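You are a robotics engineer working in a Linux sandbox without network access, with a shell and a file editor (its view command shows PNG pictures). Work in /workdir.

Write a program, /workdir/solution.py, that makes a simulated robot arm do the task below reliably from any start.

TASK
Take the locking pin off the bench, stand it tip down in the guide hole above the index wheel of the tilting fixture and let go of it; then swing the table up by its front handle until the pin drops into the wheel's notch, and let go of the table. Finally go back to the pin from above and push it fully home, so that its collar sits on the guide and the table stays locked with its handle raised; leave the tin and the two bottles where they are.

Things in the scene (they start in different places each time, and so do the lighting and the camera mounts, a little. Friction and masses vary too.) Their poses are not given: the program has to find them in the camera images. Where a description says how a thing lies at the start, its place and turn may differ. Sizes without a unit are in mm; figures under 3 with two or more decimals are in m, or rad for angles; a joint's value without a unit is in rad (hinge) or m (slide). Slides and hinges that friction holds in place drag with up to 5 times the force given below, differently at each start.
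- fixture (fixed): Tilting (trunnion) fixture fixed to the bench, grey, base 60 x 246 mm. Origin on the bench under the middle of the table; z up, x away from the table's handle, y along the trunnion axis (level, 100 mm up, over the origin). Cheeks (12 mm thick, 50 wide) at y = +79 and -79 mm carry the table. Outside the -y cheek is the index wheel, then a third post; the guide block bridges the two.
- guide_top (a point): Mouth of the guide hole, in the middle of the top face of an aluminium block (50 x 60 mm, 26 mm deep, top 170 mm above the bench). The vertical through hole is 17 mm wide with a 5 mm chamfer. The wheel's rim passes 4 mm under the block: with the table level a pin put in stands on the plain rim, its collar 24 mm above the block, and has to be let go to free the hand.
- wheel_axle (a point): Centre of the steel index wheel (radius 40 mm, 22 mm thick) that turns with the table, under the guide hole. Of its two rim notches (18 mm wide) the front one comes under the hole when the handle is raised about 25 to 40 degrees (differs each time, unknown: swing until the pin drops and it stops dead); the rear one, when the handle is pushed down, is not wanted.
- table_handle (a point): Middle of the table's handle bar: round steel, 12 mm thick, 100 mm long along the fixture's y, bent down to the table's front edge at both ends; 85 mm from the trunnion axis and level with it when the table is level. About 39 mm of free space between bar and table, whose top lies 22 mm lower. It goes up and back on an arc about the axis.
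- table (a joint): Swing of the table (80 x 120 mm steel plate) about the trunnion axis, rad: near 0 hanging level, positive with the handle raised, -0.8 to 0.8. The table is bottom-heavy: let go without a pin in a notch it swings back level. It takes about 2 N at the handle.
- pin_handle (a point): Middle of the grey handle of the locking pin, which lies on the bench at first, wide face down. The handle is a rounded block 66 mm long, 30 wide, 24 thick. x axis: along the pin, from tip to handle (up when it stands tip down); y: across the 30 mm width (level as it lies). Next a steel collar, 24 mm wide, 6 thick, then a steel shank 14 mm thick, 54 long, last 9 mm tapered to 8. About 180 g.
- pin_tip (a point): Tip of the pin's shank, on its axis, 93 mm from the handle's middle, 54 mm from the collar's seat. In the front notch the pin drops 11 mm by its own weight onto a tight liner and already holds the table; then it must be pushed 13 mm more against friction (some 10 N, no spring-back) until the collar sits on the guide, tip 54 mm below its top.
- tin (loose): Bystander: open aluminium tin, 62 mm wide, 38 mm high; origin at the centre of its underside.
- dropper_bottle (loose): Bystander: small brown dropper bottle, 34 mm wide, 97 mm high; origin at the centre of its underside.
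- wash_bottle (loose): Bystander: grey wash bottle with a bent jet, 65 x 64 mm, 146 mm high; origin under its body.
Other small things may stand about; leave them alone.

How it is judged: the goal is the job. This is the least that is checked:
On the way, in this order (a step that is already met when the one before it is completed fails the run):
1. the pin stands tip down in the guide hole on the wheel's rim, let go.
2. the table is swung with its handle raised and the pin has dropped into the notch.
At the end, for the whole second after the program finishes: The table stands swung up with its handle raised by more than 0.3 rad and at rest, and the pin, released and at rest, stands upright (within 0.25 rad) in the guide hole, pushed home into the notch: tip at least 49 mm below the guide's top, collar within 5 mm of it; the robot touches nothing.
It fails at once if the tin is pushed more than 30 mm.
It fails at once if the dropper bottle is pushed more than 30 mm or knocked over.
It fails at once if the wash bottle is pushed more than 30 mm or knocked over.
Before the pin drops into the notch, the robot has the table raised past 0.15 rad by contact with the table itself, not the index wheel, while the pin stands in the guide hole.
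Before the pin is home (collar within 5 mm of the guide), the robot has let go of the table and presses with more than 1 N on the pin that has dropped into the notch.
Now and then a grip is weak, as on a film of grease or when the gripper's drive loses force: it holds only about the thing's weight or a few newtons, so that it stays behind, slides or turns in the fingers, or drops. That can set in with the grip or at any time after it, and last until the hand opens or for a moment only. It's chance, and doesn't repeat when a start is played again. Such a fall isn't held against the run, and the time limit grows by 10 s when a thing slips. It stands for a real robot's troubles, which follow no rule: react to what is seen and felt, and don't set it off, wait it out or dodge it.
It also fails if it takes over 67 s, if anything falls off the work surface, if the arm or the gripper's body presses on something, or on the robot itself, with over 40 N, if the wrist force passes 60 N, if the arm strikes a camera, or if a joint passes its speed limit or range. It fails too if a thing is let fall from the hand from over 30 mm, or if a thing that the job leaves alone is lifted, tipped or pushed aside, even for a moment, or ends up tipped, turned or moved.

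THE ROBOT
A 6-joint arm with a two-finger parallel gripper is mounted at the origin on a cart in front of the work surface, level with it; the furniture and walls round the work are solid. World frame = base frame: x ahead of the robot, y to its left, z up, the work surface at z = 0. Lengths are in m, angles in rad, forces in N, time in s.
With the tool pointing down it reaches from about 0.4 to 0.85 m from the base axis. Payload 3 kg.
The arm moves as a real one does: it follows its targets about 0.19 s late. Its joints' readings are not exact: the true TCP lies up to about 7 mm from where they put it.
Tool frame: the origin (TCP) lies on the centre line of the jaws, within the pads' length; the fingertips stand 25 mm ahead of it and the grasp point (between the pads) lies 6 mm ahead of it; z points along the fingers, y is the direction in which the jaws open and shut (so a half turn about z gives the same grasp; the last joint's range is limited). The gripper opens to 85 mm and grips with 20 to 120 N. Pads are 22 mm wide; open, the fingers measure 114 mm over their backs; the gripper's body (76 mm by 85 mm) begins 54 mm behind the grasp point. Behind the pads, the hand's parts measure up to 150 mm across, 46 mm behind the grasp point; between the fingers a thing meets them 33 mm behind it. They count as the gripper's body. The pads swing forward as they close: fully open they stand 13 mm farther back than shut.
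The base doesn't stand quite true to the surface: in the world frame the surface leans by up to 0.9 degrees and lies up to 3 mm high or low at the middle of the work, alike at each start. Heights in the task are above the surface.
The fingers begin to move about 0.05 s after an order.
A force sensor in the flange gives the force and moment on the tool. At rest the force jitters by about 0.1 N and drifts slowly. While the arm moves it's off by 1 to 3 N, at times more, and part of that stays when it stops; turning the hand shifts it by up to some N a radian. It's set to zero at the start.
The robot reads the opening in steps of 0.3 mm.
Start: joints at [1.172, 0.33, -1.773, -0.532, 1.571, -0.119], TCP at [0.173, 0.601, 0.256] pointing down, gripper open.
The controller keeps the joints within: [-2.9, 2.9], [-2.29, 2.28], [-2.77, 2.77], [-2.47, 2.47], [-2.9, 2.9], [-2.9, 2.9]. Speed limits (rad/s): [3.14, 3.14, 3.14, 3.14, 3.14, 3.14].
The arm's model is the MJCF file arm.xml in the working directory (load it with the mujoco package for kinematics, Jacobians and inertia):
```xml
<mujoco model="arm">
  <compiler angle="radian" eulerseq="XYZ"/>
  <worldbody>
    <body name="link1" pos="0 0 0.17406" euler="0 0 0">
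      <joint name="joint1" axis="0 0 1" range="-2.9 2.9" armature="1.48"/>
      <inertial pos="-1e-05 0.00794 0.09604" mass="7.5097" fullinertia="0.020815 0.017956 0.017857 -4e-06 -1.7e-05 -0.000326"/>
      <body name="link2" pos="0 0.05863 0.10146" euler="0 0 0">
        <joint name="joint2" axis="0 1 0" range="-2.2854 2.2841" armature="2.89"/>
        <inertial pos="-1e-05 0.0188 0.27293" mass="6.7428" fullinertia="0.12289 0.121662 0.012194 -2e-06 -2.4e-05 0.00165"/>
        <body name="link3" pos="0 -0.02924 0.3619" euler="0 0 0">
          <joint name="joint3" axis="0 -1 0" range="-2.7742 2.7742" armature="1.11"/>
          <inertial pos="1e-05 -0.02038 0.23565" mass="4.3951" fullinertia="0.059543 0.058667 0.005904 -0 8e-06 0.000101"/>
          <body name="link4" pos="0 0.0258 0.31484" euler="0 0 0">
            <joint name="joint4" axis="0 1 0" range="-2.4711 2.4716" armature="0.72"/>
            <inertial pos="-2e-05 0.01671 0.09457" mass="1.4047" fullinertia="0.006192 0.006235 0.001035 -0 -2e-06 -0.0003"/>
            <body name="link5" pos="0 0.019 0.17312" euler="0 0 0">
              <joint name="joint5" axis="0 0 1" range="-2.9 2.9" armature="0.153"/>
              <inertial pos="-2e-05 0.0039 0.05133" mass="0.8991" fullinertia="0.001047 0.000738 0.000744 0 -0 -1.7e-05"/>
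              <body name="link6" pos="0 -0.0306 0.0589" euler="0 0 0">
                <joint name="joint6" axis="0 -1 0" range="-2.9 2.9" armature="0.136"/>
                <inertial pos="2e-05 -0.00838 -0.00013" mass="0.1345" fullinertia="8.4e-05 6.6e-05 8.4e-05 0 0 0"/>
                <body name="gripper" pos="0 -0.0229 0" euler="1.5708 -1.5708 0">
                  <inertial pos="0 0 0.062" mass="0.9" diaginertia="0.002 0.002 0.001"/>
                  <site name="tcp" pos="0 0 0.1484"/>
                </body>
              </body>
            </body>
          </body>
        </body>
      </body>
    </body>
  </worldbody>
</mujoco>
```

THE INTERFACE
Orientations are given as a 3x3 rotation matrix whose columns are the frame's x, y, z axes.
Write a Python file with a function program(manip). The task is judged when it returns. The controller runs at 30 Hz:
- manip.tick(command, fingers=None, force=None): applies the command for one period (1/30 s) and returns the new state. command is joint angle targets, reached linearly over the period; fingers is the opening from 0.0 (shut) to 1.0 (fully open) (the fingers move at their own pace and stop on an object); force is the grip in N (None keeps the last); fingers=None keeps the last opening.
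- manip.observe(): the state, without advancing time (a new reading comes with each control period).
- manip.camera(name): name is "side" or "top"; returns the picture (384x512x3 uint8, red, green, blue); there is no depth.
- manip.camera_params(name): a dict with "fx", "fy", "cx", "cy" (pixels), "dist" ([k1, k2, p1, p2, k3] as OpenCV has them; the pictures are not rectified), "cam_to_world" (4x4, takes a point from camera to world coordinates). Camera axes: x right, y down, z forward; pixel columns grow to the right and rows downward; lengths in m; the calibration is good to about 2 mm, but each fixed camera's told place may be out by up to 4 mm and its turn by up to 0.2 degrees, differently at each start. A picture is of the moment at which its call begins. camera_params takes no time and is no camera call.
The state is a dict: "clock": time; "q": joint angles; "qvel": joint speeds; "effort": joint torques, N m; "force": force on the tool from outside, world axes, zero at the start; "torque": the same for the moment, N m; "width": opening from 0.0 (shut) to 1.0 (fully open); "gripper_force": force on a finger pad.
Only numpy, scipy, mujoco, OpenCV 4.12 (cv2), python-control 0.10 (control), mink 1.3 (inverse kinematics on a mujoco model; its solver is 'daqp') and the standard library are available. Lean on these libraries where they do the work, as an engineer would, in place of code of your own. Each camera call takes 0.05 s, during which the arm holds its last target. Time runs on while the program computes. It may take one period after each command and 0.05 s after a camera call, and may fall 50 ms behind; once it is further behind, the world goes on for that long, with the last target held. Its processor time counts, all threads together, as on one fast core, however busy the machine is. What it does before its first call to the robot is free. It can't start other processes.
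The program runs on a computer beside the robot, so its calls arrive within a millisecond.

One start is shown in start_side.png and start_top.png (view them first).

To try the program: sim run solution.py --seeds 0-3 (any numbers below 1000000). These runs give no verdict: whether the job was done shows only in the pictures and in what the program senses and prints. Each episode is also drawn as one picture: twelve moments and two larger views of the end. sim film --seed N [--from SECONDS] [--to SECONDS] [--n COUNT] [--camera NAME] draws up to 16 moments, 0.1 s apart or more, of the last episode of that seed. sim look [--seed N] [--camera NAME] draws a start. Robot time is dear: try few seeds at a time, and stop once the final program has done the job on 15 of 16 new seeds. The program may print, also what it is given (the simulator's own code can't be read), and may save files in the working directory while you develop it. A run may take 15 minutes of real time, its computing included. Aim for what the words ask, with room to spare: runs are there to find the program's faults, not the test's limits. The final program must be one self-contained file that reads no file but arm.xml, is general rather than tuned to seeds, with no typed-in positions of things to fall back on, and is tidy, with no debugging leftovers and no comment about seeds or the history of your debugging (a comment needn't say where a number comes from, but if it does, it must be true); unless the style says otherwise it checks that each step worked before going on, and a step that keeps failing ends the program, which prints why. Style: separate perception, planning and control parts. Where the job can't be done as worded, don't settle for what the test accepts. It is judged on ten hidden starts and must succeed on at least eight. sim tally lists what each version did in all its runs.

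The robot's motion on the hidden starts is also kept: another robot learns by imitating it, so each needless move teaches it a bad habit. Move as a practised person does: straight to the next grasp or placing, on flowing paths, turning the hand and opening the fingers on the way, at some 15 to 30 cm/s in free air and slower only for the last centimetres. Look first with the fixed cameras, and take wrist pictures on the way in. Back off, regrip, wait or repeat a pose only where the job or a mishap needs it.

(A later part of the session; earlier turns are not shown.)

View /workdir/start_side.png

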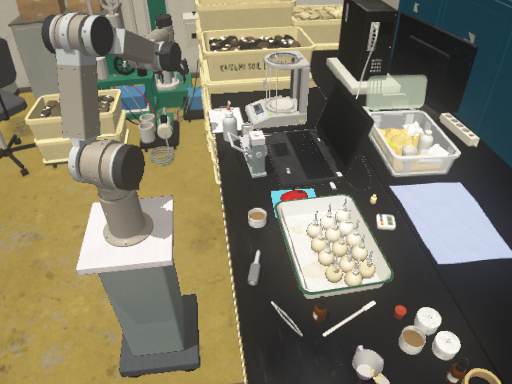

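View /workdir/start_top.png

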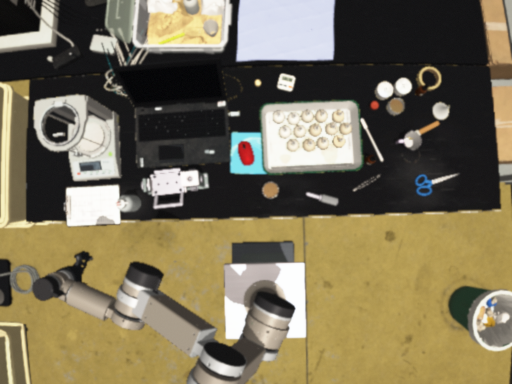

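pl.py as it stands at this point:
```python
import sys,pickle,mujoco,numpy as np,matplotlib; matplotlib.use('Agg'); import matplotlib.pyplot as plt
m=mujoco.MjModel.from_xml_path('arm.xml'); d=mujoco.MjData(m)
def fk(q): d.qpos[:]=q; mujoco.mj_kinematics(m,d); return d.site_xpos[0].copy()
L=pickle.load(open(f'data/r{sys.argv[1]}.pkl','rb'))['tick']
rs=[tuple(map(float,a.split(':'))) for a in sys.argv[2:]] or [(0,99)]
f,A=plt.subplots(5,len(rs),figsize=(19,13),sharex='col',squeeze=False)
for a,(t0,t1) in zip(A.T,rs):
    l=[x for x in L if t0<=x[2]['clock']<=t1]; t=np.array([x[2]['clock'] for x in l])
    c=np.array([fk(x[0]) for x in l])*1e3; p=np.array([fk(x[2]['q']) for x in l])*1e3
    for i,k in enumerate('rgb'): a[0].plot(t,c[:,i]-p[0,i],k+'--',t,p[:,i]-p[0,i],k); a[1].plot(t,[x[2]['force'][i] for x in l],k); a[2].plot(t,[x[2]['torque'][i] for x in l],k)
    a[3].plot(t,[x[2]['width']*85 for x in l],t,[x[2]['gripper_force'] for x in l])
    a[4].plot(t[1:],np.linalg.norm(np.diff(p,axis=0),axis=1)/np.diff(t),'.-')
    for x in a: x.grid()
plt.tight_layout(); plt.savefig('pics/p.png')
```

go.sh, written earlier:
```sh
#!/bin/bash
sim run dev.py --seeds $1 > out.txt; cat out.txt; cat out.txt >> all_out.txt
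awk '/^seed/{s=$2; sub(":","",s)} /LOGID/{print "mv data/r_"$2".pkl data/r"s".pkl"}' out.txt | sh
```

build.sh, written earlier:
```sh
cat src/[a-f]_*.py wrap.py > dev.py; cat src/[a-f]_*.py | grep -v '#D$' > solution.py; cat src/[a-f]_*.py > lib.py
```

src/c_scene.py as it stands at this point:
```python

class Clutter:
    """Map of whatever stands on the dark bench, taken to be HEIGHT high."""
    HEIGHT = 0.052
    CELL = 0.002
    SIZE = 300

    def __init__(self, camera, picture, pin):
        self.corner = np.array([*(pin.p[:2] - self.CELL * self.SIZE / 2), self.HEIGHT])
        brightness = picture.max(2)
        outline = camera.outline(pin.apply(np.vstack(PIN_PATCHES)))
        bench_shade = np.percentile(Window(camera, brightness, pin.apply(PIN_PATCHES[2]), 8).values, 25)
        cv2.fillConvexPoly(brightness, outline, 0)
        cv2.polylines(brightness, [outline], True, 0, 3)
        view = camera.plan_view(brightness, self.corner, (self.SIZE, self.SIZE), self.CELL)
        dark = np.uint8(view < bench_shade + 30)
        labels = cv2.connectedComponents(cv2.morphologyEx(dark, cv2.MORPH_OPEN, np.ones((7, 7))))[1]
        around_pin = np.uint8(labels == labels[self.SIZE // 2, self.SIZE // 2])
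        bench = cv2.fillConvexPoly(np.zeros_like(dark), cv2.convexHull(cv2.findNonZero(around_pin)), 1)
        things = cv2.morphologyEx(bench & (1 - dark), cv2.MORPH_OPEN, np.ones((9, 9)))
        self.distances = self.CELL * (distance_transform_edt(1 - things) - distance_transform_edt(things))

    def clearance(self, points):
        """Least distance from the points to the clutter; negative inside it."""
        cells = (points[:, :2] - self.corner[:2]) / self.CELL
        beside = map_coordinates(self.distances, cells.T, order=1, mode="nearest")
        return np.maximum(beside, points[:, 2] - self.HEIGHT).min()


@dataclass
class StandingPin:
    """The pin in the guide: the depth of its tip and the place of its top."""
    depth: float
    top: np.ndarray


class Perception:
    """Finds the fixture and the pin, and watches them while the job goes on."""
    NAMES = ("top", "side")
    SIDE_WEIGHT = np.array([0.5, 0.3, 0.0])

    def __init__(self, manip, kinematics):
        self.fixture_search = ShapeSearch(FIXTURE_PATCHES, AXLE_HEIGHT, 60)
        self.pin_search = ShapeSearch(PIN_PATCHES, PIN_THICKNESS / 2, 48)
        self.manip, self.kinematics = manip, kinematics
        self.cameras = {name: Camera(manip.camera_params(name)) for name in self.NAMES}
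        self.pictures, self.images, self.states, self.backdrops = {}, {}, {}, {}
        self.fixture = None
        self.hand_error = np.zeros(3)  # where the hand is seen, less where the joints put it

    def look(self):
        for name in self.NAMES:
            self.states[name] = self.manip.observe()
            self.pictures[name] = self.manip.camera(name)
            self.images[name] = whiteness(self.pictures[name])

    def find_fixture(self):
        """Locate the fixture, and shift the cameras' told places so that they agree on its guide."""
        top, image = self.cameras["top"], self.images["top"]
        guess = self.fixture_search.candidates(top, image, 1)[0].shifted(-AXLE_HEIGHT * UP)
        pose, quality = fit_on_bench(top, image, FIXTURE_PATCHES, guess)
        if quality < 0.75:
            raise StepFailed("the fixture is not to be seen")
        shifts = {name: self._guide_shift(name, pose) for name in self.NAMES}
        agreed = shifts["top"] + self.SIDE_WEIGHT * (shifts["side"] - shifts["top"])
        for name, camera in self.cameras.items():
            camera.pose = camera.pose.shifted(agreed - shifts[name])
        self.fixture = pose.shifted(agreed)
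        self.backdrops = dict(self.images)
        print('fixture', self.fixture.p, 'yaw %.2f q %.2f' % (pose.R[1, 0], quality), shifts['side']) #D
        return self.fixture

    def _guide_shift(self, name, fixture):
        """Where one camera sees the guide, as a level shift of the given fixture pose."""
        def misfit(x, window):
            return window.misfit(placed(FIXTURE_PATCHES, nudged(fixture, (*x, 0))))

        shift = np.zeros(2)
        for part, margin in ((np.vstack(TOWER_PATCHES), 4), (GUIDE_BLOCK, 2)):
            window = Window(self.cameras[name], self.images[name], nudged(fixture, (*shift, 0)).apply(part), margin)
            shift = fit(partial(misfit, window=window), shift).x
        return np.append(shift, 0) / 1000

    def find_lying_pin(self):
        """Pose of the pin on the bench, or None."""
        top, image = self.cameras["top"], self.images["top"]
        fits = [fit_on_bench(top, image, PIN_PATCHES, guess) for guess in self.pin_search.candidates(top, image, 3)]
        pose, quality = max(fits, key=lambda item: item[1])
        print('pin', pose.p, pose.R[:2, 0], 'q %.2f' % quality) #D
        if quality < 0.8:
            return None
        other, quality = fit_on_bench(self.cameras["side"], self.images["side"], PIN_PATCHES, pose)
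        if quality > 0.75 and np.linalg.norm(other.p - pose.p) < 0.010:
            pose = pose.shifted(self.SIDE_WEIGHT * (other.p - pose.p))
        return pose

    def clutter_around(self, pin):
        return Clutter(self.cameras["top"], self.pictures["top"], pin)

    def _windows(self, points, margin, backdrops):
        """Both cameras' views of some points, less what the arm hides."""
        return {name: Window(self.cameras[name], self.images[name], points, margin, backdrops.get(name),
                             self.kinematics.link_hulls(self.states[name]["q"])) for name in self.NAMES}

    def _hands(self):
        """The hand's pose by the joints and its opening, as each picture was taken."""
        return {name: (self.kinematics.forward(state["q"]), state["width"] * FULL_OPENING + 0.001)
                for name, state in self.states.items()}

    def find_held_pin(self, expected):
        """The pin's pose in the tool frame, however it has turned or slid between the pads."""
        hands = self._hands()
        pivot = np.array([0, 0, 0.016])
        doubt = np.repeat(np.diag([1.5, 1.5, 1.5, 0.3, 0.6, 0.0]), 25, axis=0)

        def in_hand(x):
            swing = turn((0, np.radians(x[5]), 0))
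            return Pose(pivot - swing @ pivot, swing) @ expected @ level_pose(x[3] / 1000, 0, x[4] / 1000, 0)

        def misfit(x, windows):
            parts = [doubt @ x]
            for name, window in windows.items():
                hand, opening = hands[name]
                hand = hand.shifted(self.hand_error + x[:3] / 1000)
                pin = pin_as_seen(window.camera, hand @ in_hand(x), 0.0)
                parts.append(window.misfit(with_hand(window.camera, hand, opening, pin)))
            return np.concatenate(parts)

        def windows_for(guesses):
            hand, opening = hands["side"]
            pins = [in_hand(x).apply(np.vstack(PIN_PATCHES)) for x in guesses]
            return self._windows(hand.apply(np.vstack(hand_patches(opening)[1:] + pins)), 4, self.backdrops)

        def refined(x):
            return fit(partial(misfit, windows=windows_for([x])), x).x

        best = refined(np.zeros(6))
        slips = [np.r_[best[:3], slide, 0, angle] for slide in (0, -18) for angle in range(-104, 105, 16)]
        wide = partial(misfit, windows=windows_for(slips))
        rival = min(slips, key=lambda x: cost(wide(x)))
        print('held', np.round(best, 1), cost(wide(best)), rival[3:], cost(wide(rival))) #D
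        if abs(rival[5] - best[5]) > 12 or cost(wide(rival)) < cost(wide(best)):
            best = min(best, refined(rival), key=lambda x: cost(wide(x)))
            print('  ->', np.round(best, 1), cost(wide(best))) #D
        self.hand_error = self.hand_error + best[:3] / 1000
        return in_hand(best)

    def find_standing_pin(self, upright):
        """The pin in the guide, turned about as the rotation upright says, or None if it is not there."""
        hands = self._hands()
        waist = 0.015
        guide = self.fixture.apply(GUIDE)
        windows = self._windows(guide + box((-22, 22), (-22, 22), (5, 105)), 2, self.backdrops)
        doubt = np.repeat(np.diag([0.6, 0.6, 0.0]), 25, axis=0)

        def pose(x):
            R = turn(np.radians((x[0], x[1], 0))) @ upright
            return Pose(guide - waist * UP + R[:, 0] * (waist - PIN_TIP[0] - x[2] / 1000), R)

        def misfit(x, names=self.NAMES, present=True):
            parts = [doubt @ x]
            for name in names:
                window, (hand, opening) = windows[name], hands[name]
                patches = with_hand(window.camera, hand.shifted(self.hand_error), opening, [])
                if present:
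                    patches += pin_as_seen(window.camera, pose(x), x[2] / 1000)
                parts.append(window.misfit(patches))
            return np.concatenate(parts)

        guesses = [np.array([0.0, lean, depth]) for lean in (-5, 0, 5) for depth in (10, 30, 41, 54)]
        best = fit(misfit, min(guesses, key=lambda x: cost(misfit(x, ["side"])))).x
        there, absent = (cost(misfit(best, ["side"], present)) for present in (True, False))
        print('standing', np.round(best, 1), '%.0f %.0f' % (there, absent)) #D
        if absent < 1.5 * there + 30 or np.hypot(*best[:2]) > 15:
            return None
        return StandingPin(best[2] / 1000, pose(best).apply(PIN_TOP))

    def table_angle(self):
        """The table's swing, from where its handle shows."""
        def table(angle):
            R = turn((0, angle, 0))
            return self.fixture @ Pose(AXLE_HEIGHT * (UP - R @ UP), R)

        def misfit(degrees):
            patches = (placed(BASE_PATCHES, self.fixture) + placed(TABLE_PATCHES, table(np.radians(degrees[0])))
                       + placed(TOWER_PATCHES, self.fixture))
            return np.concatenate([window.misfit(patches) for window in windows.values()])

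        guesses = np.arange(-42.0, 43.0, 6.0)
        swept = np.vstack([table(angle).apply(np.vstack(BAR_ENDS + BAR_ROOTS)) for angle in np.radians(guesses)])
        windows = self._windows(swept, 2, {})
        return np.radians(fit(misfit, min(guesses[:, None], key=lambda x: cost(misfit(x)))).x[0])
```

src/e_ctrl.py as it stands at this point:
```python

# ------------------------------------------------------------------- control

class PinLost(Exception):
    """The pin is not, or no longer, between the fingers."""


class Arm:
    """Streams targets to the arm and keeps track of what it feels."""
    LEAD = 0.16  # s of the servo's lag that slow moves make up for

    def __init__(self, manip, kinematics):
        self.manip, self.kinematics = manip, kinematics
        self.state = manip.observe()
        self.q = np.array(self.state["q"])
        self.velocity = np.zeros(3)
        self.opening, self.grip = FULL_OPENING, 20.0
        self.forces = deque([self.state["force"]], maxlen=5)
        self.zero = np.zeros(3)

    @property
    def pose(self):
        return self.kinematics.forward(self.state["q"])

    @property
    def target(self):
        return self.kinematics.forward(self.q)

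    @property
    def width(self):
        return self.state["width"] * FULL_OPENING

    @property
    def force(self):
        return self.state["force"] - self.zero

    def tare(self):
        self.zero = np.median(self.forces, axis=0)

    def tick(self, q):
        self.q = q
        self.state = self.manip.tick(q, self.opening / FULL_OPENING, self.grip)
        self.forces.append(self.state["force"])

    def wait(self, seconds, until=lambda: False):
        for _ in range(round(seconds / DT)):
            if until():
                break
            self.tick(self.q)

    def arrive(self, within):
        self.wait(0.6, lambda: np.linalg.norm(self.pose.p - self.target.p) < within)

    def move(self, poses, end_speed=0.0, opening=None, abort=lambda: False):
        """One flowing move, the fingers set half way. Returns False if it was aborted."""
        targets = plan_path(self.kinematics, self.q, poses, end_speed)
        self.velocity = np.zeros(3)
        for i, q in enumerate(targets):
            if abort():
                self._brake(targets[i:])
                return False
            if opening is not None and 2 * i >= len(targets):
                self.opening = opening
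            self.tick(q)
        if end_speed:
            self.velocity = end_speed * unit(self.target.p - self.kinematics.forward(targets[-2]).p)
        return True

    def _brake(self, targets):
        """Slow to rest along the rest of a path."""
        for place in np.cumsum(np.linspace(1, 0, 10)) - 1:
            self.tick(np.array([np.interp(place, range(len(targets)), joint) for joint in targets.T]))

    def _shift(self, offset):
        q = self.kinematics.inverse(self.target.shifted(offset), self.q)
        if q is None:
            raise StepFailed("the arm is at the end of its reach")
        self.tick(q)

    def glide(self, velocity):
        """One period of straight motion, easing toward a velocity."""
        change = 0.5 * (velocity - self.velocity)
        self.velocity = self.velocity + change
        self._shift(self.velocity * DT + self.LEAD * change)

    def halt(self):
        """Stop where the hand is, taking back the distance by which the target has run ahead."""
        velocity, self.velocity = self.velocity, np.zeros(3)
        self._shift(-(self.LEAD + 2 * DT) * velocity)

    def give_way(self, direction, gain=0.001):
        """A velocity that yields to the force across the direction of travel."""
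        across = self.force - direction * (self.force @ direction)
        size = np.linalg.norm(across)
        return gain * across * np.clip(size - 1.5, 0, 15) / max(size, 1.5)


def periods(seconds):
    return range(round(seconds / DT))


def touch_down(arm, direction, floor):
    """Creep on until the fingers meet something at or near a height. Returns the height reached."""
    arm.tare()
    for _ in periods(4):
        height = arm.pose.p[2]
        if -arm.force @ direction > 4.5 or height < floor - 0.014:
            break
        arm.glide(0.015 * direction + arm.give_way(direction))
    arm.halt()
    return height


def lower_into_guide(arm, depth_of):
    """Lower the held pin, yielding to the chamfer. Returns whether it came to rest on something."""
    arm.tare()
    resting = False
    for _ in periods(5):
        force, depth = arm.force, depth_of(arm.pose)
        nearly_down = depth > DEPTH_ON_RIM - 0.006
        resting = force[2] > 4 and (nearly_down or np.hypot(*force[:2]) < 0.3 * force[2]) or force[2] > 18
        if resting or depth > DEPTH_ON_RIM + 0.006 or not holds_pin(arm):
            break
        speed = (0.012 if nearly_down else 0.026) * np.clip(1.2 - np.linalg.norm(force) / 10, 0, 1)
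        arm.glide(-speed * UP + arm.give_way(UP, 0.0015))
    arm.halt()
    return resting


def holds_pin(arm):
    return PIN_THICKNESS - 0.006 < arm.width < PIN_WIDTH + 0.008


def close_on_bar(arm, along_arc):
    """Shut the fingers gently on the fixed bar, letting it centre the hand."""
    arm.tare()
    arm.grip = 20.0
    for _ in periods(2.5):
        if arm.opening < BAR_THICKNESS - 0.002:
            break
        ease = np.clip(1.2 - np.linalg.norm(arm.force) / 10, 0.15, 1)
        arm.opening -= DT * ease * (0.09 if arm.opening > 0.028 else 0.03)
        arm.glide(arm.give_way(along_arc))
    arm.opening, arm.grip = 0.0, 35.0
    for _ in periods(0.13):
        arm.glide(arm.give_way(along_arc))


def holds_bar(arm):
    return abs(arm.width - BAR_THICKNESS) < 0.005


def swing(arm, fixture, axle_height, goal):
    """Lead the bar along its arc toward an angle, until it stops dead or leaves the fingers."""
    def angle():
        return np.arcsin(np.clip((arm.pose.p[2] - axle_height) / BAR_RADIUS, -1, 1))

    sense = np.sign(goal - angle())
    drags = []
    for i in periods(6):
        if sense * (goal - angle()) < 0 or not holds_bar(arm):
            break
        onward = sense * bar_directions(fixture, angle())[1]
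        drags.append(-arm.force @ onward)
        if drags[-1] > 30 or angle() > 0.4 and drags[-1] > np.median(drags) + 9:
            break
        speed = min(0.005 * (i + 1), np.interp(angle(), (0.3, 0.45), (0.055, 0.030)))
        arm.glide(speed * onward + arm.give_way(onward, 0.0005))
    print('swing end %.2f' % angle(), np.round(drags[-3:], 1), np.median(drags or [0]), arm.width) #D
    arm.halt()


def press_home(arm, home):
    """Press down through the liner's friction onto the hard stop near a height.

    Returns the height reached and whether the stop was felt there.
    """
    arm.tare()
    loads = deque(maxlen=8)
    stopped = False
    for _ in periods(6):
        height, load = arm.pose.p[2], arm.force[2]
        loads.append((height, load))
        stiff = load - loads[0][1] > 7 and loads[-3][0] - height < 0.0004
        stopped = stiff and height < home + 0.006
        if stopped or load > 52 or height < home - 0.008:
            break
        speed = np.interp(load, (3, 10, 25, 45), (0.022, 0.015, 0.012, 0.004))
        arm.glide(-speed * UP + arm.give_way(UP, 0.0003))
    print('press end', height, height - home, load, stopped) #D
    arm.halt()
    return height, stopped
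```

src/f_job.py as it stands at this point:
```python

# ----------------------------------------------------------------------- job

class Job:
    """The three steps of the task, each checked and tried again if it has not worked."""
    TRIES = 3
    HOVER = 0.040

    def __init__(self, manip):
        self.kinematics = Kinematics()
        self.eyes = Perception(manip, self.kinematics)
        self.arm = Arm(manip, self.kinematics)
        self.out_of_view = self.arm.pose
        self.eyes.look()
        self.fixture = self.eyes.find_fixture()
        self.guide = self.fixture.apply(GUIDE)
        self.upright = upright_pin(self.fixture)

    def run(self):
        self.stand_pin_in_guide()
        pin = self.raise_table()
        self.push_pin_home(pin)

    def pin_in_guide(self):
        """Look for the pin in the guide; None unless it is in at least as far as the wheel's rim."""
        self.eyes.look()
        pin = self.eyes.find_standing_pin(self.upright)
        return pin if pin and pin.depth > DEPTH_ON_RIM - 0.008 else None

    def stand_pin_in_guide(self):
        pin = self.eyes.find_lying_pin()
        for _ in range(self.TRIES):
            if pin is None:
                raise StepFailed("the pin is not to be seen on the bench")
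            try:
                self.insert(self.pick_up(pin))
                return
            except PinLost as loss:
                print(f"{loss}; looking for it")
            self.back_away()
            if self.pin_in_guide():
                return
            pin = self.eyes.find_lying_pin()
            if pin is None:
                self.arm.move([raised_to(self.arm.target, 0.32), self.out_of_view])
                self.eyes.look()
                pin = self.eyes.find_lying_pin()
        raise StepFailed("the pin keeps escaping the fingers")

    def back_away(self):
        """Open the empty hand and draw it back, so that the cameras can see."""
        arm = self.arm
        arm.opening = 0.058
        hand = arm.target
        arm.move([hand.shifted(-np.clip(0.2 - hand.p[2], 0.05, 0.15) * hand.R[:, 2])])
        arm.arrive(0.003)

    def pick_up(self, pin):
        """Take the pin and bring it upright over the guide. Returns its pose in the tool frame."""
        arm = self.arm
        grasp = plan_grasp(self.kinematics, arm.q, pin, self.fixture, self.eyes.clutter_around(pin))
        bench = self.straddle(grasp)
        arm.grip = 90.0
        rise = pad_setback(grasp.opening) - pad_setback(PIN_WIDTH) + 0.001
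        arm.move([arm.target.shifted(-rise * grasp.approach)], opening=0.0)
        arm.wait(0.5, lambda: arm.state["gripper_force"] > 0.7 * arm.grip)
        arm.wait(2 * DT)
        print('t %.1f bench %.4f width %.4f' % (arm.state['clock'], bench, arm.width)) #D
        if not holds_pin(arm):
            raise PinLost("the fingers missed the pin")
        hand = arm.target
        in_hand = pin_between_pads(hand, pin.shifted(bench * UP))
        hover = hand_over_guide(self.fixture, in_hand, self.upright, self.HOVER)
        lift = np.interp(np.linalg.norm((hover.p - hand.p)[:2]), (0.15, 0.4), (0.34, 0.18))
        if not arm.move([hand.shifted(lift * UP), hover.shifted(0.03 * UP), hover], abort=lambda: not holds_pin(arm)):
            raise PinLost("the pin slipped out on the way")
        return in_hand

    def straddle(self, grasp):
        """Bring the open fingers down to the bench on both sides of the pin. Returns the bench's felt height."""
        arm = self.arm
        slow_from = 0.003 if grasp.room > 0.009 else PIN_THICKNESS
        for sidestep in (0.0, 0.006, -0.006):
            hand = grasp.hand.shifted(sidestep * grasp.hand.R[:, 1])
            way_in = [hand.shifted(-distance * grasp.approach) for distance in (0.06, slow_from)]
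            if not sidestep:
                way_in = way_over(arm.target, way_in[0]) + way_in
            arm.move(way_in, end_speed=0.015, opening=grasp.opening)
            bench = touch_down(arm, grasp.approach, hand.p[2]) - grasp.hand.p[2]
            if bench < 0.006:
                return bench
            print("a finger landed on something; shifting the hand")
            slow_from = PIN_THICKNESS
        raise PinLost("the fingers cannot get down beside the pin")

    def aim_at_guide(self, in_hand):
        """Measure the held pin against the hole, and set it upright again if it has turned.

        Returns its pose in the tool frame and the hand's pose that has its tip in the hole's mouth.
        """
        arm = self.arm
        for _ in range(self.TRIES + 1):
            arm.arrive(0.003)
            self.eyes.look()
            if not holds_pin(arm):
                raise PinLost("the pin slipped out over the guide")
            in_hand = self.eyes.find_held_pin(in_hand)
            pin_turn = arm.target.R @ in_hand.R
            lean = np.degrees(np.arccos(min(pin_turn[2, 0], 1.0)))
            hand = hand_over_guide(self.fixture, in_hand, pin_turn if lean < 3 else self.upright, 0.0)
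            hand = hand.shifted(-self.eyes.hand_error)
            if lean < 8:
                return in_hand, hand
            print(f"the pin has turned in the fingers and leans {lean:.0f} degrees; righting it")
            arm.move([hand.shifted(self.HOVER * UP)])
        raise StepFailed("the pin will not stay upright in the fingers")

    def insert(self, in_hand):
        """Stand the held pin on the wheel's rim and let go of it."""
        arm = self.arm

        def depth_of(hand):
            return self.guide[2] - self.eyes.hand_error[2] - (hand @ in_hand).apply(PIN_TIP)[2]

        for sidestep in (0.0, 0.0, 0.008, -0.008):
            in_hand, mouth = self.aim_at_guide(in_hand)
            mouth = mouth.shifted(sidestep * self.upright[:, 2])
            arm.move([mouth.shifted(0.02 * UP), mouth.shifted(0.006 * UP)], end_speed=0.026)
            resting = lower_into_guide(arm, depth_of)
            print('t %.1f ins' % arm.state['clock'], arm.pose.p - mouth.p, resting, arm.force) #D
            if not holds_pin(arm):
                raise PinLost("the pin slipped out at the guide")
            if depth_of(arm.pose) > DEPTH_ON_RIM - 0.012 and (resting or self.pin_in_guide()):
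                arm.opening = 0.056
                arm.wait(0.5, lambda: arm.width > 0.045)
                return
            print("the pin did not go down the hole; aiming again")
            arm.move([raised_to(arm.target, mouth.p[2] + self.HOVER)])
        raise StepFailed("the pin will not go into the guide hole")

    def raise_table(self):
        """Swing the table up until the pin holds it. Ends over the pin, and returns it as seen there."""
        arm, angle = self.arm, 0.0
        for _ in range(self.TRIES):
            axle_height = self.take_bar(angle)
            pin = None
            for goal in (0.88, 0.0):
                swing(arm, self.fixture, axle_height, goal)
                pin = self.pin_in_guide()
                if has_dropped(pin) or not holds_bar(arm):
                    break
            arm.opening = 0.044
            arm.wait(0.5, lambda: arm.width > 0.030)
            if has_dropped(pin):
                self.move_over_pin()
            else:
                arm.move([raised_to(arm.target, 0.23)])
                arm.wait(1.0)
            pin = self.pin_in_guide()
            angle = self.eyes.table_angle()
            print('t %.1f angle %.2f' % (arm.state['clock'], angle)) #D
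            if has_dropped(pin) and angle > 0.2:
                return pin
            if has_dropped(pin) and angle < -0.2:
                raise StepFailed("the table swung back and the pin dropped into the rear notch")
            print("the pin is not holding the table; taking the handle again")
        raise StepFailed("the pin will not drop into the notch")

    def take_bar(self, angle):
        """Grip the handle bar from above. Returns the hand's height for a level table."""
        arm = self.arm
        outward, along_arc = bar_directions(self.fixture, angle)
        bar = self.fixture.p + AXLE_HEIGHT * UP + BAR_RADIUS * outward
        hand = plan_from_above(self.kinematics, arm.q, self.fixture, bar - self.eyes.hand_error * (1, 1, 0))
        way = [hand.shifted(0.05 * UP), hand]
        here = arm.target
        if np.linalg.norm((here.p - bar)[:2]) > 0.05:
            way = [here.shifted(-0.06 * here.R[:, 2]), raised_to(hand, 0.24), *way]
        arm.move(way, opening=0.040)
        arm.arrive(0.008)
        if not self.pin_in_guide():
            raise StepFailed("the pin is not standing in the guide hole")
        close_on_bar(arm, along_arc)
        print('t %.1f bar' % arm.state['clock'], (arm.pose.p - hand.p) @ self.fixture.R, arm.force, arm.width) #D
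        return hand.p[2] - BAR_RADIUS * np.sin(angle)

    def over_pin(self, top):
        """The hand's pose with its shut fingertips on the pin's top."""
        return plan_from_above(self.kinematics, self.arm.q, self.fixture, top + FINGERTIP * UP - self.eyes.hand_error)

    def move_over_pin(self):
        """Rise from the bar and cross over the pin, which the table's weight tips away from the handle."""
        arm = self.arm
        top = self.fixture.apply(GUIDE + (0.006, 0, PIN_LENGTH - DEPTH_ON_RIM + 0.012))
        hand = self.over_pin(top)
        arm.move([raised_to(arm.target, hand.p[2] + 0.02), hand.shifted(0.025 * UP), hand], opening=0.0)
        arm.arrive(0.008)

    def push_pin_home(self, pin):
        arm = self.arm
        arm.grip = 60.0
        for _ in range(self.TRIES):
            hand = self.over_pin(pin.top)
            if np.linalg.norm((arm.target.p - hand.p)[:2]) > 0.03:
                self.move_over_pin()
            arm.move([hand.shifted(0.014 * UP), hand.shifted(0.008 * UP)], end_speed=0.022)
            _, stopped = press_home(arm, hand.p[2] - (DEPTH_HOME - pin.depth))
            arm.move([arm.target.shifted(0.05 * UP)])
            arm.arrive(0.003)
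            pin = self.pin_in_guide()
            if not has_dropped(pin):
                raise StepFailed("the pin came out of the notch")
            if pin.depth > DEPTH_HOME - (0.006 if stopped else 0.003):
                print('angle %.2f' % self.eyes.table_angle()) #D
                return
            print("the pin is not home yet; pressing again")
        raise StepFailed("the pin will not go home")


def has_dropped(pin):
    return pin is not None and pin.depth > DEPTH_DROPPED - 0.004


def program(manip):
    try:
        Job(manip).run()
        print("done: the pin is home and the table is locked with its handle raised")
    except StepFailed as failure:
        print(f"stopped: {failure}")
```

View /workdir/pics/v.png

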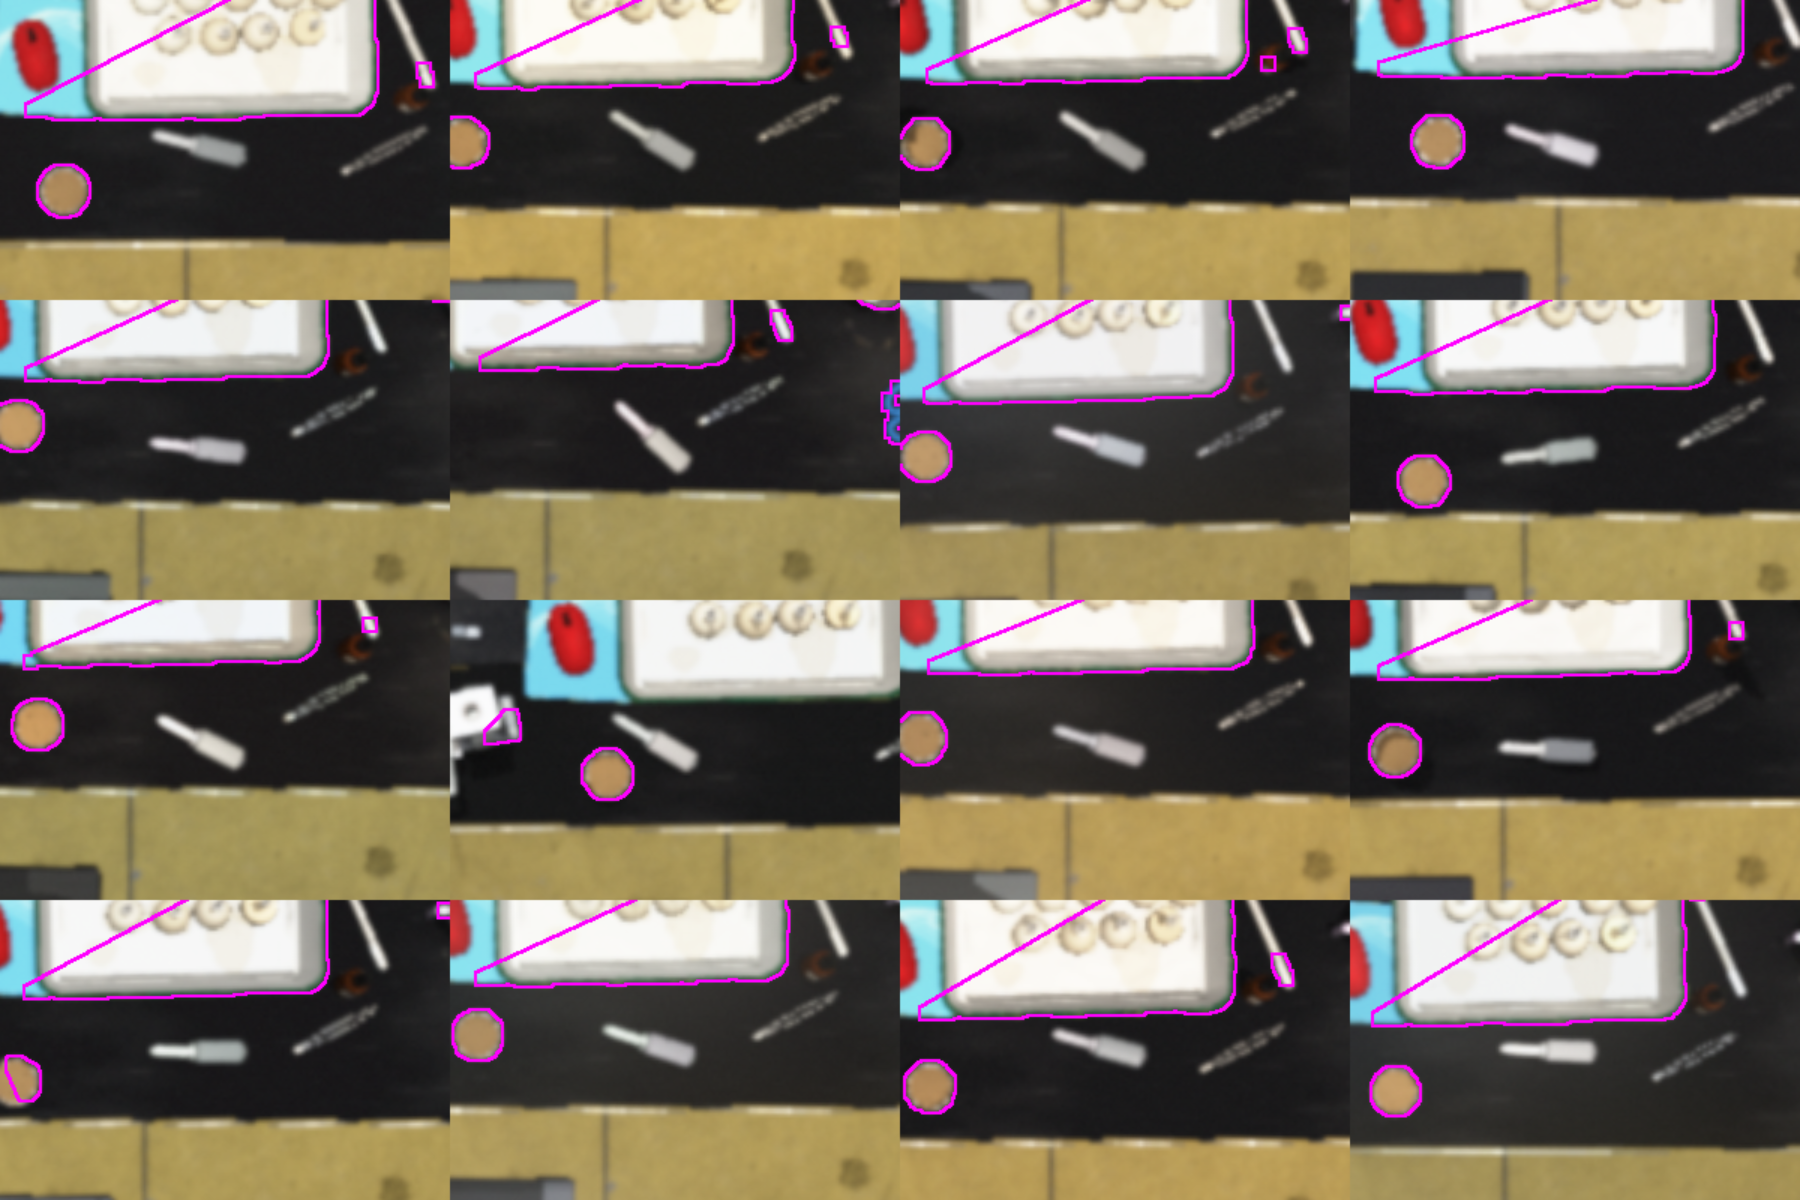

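```bash
cd /workdir; python - <<'E'
s=open('src/c_scene.py').read()
a=s.index('        dark = np.uint8'); b=s.index('        self.distances')
s=s[:a]+'''        bright = np.uint8(view > bench_shade + 30)
        floor_rows = np.flatnonzero(bright[:self.SIZE // 2].mean(1) > 0.65)
        bright[:floor_rows.max(initial=0) + 1] = 0
        things = cv2.morphologyEx(bright, cv2.MORPH_OPEN, np.ones((9, 9)))
'''+s[b:]
s=s.replace("absent < 1.5 * there + 30","absent < there + 30")
a=s.index('@dataclass\nclass StandingPin'); b=s.index('class Perception'); s=s[:a]+s[b:]
s=s.replace("StandingPin(best[2] / 1000, pose(best).apply(PIN_TOP))","best[2] / 1000").replace("def find_standing_pin","def pin_depth").replace("The pin in the guide, turned about as the rotation upright says, or None if it is not there.","Depth of the pin's tip in the guide, or None if it is not there. Needs both cameras' views.")
open('src/c_scene.py','w').write(s)

s=open('src/e_ctrl.py').read()
s=s[:s.index('def press_home')]+'''def press_down(arm, home):
    """Press the pin through the liner's friction. Returns whether it met a hard stop near a height."""
    recent = deque(maxlen=8)
    stopped = False
    for _ in periods(5):
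        height, load = arm.pose.p[2], arm.force[2]
        recent.append((height, load))
        rise, sinking = load - recent[0][1], recent[0][0] - height
        stopped = rise > 8 and sinking < 0.0015 and height < home + 0.004
        if stopped or np.linalg.norm(arm.force) > 54 or height < home - 0.012:
            break
        speed = np.interp(load, (15, 25, 45), (0.016, 0.012, 0.004))
        arm.glide(-speed * UP + arm.give_way(UP, 0.0003))
    print('press end', height, height - home, load, stopped) #D
    arm.halt()
    return stopped

'''
s=s.replace('''def touch_down(arm, direction, floor):
    """Creep on until the fingers meet something at or near a height. Returns the height reached."""''','''def touch_down(arm, direction, speed, lowest):
    """Creep on until the fingers meet something or pass a height. Returns the height reached."""''').replace("height < floor - 0.014","height < lowest").replace("0.015 * direction","speed * direction")
open('src/e_ctrl.py','w').write(s)

s=open('src/f_job.py').read()
s=s.replace("touch_down(arm, grasp.approach, hand.p[2])","touch_down(arm, grasp.approach, 0.015, hand.p[2] - 0.014)")
s=s.replace('''        pin = self.raise_table()
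        self.push_pin_home(pin)''','''        self.raise_table()
        self.push_pin_home()''').replace("        self.guide = self","        self.angle = self.eyes.table_angle()\n        self.guide = self")
a=s.index('    def pin_in_guide'); b=s.index('    def stand_pin')
s=s[:a]+'''    def pin_seen_at(self, depth):
        """Look whether the pin is in the guide, at least about as deep as given."""
        self.eyes.look()
        seen = self.eyes.pin_depth(self.upright)
        return seen is not None and seen > depth - (0.012 if depth == DEPTH_ON_RIM else 0.005)

'''+s[b:]
s=s.replace("self.pin_in_guide()","self.pin_seen_at(DEPTH_ON_RIM)")
a=s.index('    def raise_table'); b=s.index('    def take_bar')
s=s[:a]+'''    def raise_table(self):
        """Swing the table up until the pin holds it, and let go."""
        arm = self.arm
        for _ in range(self.TRIES):
            axle_height = self.take_bar()
            for goal in (0.88, 0.0):
                swing(arm, self.fixture, axle_height, goal)
                dropped = self.pin_seen_at(DEPTH_DROPPED)
                if dropped or not holds_bar(arm):
                    break
            arm.opening = 0.044
            arm.wait(0.5, lambda: arm.width > 0.030)
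            if dropped:
                self.move_over_pin()
                self.eyes.look()
            else:
                arm.move([raised_to(arm.target, 0.23)])
                arm.wait(1.0)
                dropped = self.pin_seen_at(DEPTH_DROPPED)
            self.angle = self.eyes.table_angle()
            print('t %.1f angle %.2f' % (arm.state['clock'], self.angle)) #D
            if dropped and self.angle > 0.2:
                return
            if dropped and self.angle < -0.2:
                raise StepFailed("the table swung back and the pin dropped into the rear notch")
            print("the pin is not holding the table; taking the handle again")
        raise StepFailed("the pin will not drop into the notch")

'''+s[b:]
s=s.replace("def take_bar(self, angle)","def take_bar(self)").replace("bar_directions(self.fixture, angle)","bar_directions(self.fixture, self.angle)").replace("np.sin(angle)","np.sin(self.angle)")
a=s.index('    def over_pin'); b=s.index('def program')
s=s[:a]+'''    def hand_on_pin(self, depth):
        """The hand's pose with its shut fingertips on the pin, which the table's weight tips backward."""
        point = self.fixture.apply(GUIDE + (0.006, 0, PIN_LENGTH - depth + FINGERTIP))
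        return plan_from_above(self.kinematics, self.arm.q, self.fixture, point - self.eyes.hand_error * (1, 1, 0))

    def move_over_pin(self):
        """Rise from the bar and cross over the pin, shutting the fingers on the way."""
        arm = self.arm
        hand = self.hand_on_pin(DEPTH_ON_RIM).shifted(0.008 * UP)
        arm.grip = 60.0
        arm.move([raised_to(arm.target, hand.p[2] + 0.02), hand.shifted(0.02 * UP), hand], opening=0.0)
        arm.arrive(0.015)

    def push_pin_home(self):
        """Press the pin down until its collar stops on the guide, and leave it."""
        arm = self.arm
        hand = self.hand_on_pin(DEPTH_DROPPED)
        if np.linalg.norm((arm.target.p - hand.p)[:2]) > 0.03:
            self.move_over_pin()
        home = -np.inf
        for _ in range(self.TRIES):
            arm.move([hand.shifted(0.005 * UP)], end_speed=0.02)
            met = touch_down(arm, -UP, 0.02, hand.p[2] - 0.015)
            home = max(home, met - (DEPTH_HOME - DEPTH_DROPPED))
            stopped = press_down(arm, home)
            arm.move([arm.target.shifted(0.04 * UP)])
            if stopped:
                break
            print("the pin is not home yet; pressing again")
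        else:
            raise StepFailed("the pin will not go home")
        self.eyes.look()
        print('angle %.2f' % self.eyes.table_angle()) #D
        if self.eyes.table_angle() < 0.28:
            raise StepFailed("the pin is down but the table is not raised")


'''+s[b:]
open('src/f_job.py','w').write(s)
E
sh build.sh; ./go.sh 14-15; python pl.py 15; sim tally
```

View /workdir/pics/p.png

```text
seed 14: ran (23.39 s, 0.42 s of it while the program computed)
  peaks (forces smoothed over 0.04 s; joint_speed as a share of its limit): {'wrist_N': 42.62, 'joint_speed': 0.5}
  printed:
    fixture [0.4681 0.2783 0.    ] yaw 0.25 q 0.98 [-0.001  -0.0143  0.    ]
    pin [ 0.454  -0.2489  0.012 ] [-0.2614 -0.9652] q 0.97
    grasp (35, 20, 0.058, np.float64(0.0094), np.float64(0.0094))
    t 6.5 bench -0.0082 width 0.0279
    held [-1.  -3.1  9.7 -9.7  5.6 -3.1] 664.2669339819934 [-18.   0.  -8.] 828.3331694448375
    t 12.0 ins [ 0.0006  0.0001 -0.031 ] True [-0.5177  1.1552  8.307 ]
    standing [ 0.9  1.2 23.4] 92 380
    t 15.3 bar [-0.002  -0.0001 -0.0009] [0.7771 2.3294 0.5588] 0.010868852459016394
    swing end 0.72 [11.5 14.1 17.1] 5.977787571390905 0.010868852459016394
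    standing [ 1.3 -7.8 40.5] 66 382
    t 19.1 angle 0.48
    press end 0.2623117065400536 0.0017669516177411526 35.92754229807047 True
    angle 0.47
    done: the pin is home and the table is locked with its handle raised
    LOGID dd0e04
seed 15: ran (24.17 s, 0.31 s of it while the program computed)
  peaks (forces smoothed over 0.04 s; joint_speed as a share of its limit): {'wrist_N': 42.91, 'joint_speed': 0.5}
  printed:
    fixture [0.4034 0.2787 0.    ] yaw -0.03 q 0.95 [-0.0005 -0.0085  0.    ]
    pin [ 0.4658 -0.2453  0.012 ] [-0.0354 -0.9994] q 0.97
    grasp (35, 20, 0.044, np.float64(0.0042), np.float64(0.0042))
    t 7.7 bench -0.0082 width 0.0301
    held [ 0.7 -2.3  8.2 -6.6  5.7 -2.5] 679.7483007537419 [ 0.  0. -8.] 776.5684662707872
    t 13.0 ins [ 0.0004  0.0001 -0.0295] True [-3.0277  0.072   7.4325]
    standing [ 0.4  1.7 30.8] 93 190
    t 16.2 bar [-0.0015 -0.0001 -0.0005] [-2.4213  5.8475  0.4777] 0.010868852459016394
    swing end 0.72 [11.6 11.9 16.8] 6.56890816626854 0.010868852459016394
    standing [-1.2 -8.  42.2] 247 370
    t 20.0 angle 0.46
    press end 0.2632268830992982 0.0020781796221868154 37.690963744057505 True
    angle 0.46
    done: the pin is home and the table is locked with its handle raised
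    LOGID 358321
seed 14 drawn, picture: /workdir/pics/film_24_14.png
seed 15 drawn, picture: /workdir/pics/film_24_15.png
2 run
version 1, grab.py: 2 runs, on seeds 0-1; peak wrist force 0 N, highest fall 0 mm, largest shift of a thing to be left alone 0 mm
version 2, grab.py: 14 runs, on seeds 2-15; peak wrist force 0 N, highest fall 0 mm, largest shift of a thing to be left alone 0 mm
version 3, dev.py: 1 runs, on seeds 6; peak wrist force 61 N, highest fall 0 mm, largest shift of a thing to be left alone 0 mm
version 4, dev.py: 1 runs, on seeds 6; peak wrist force 14 N, highest fall 0 mm, largest shift of a thing to be left alone 0 mm
version 5, dev.py: 4 runs, on seeds 1-4; peak wrist force 46 N, highest fall 2 mm, largest shift of a thing to be left alone 0 mm
version 6, dev.py: 2 runs, on seeds 14-15; peak wrist force 43 N, highest fall 2 mm, largest shift of a thing to be left alone 0 mm
The program as it stands hasn't run.
```

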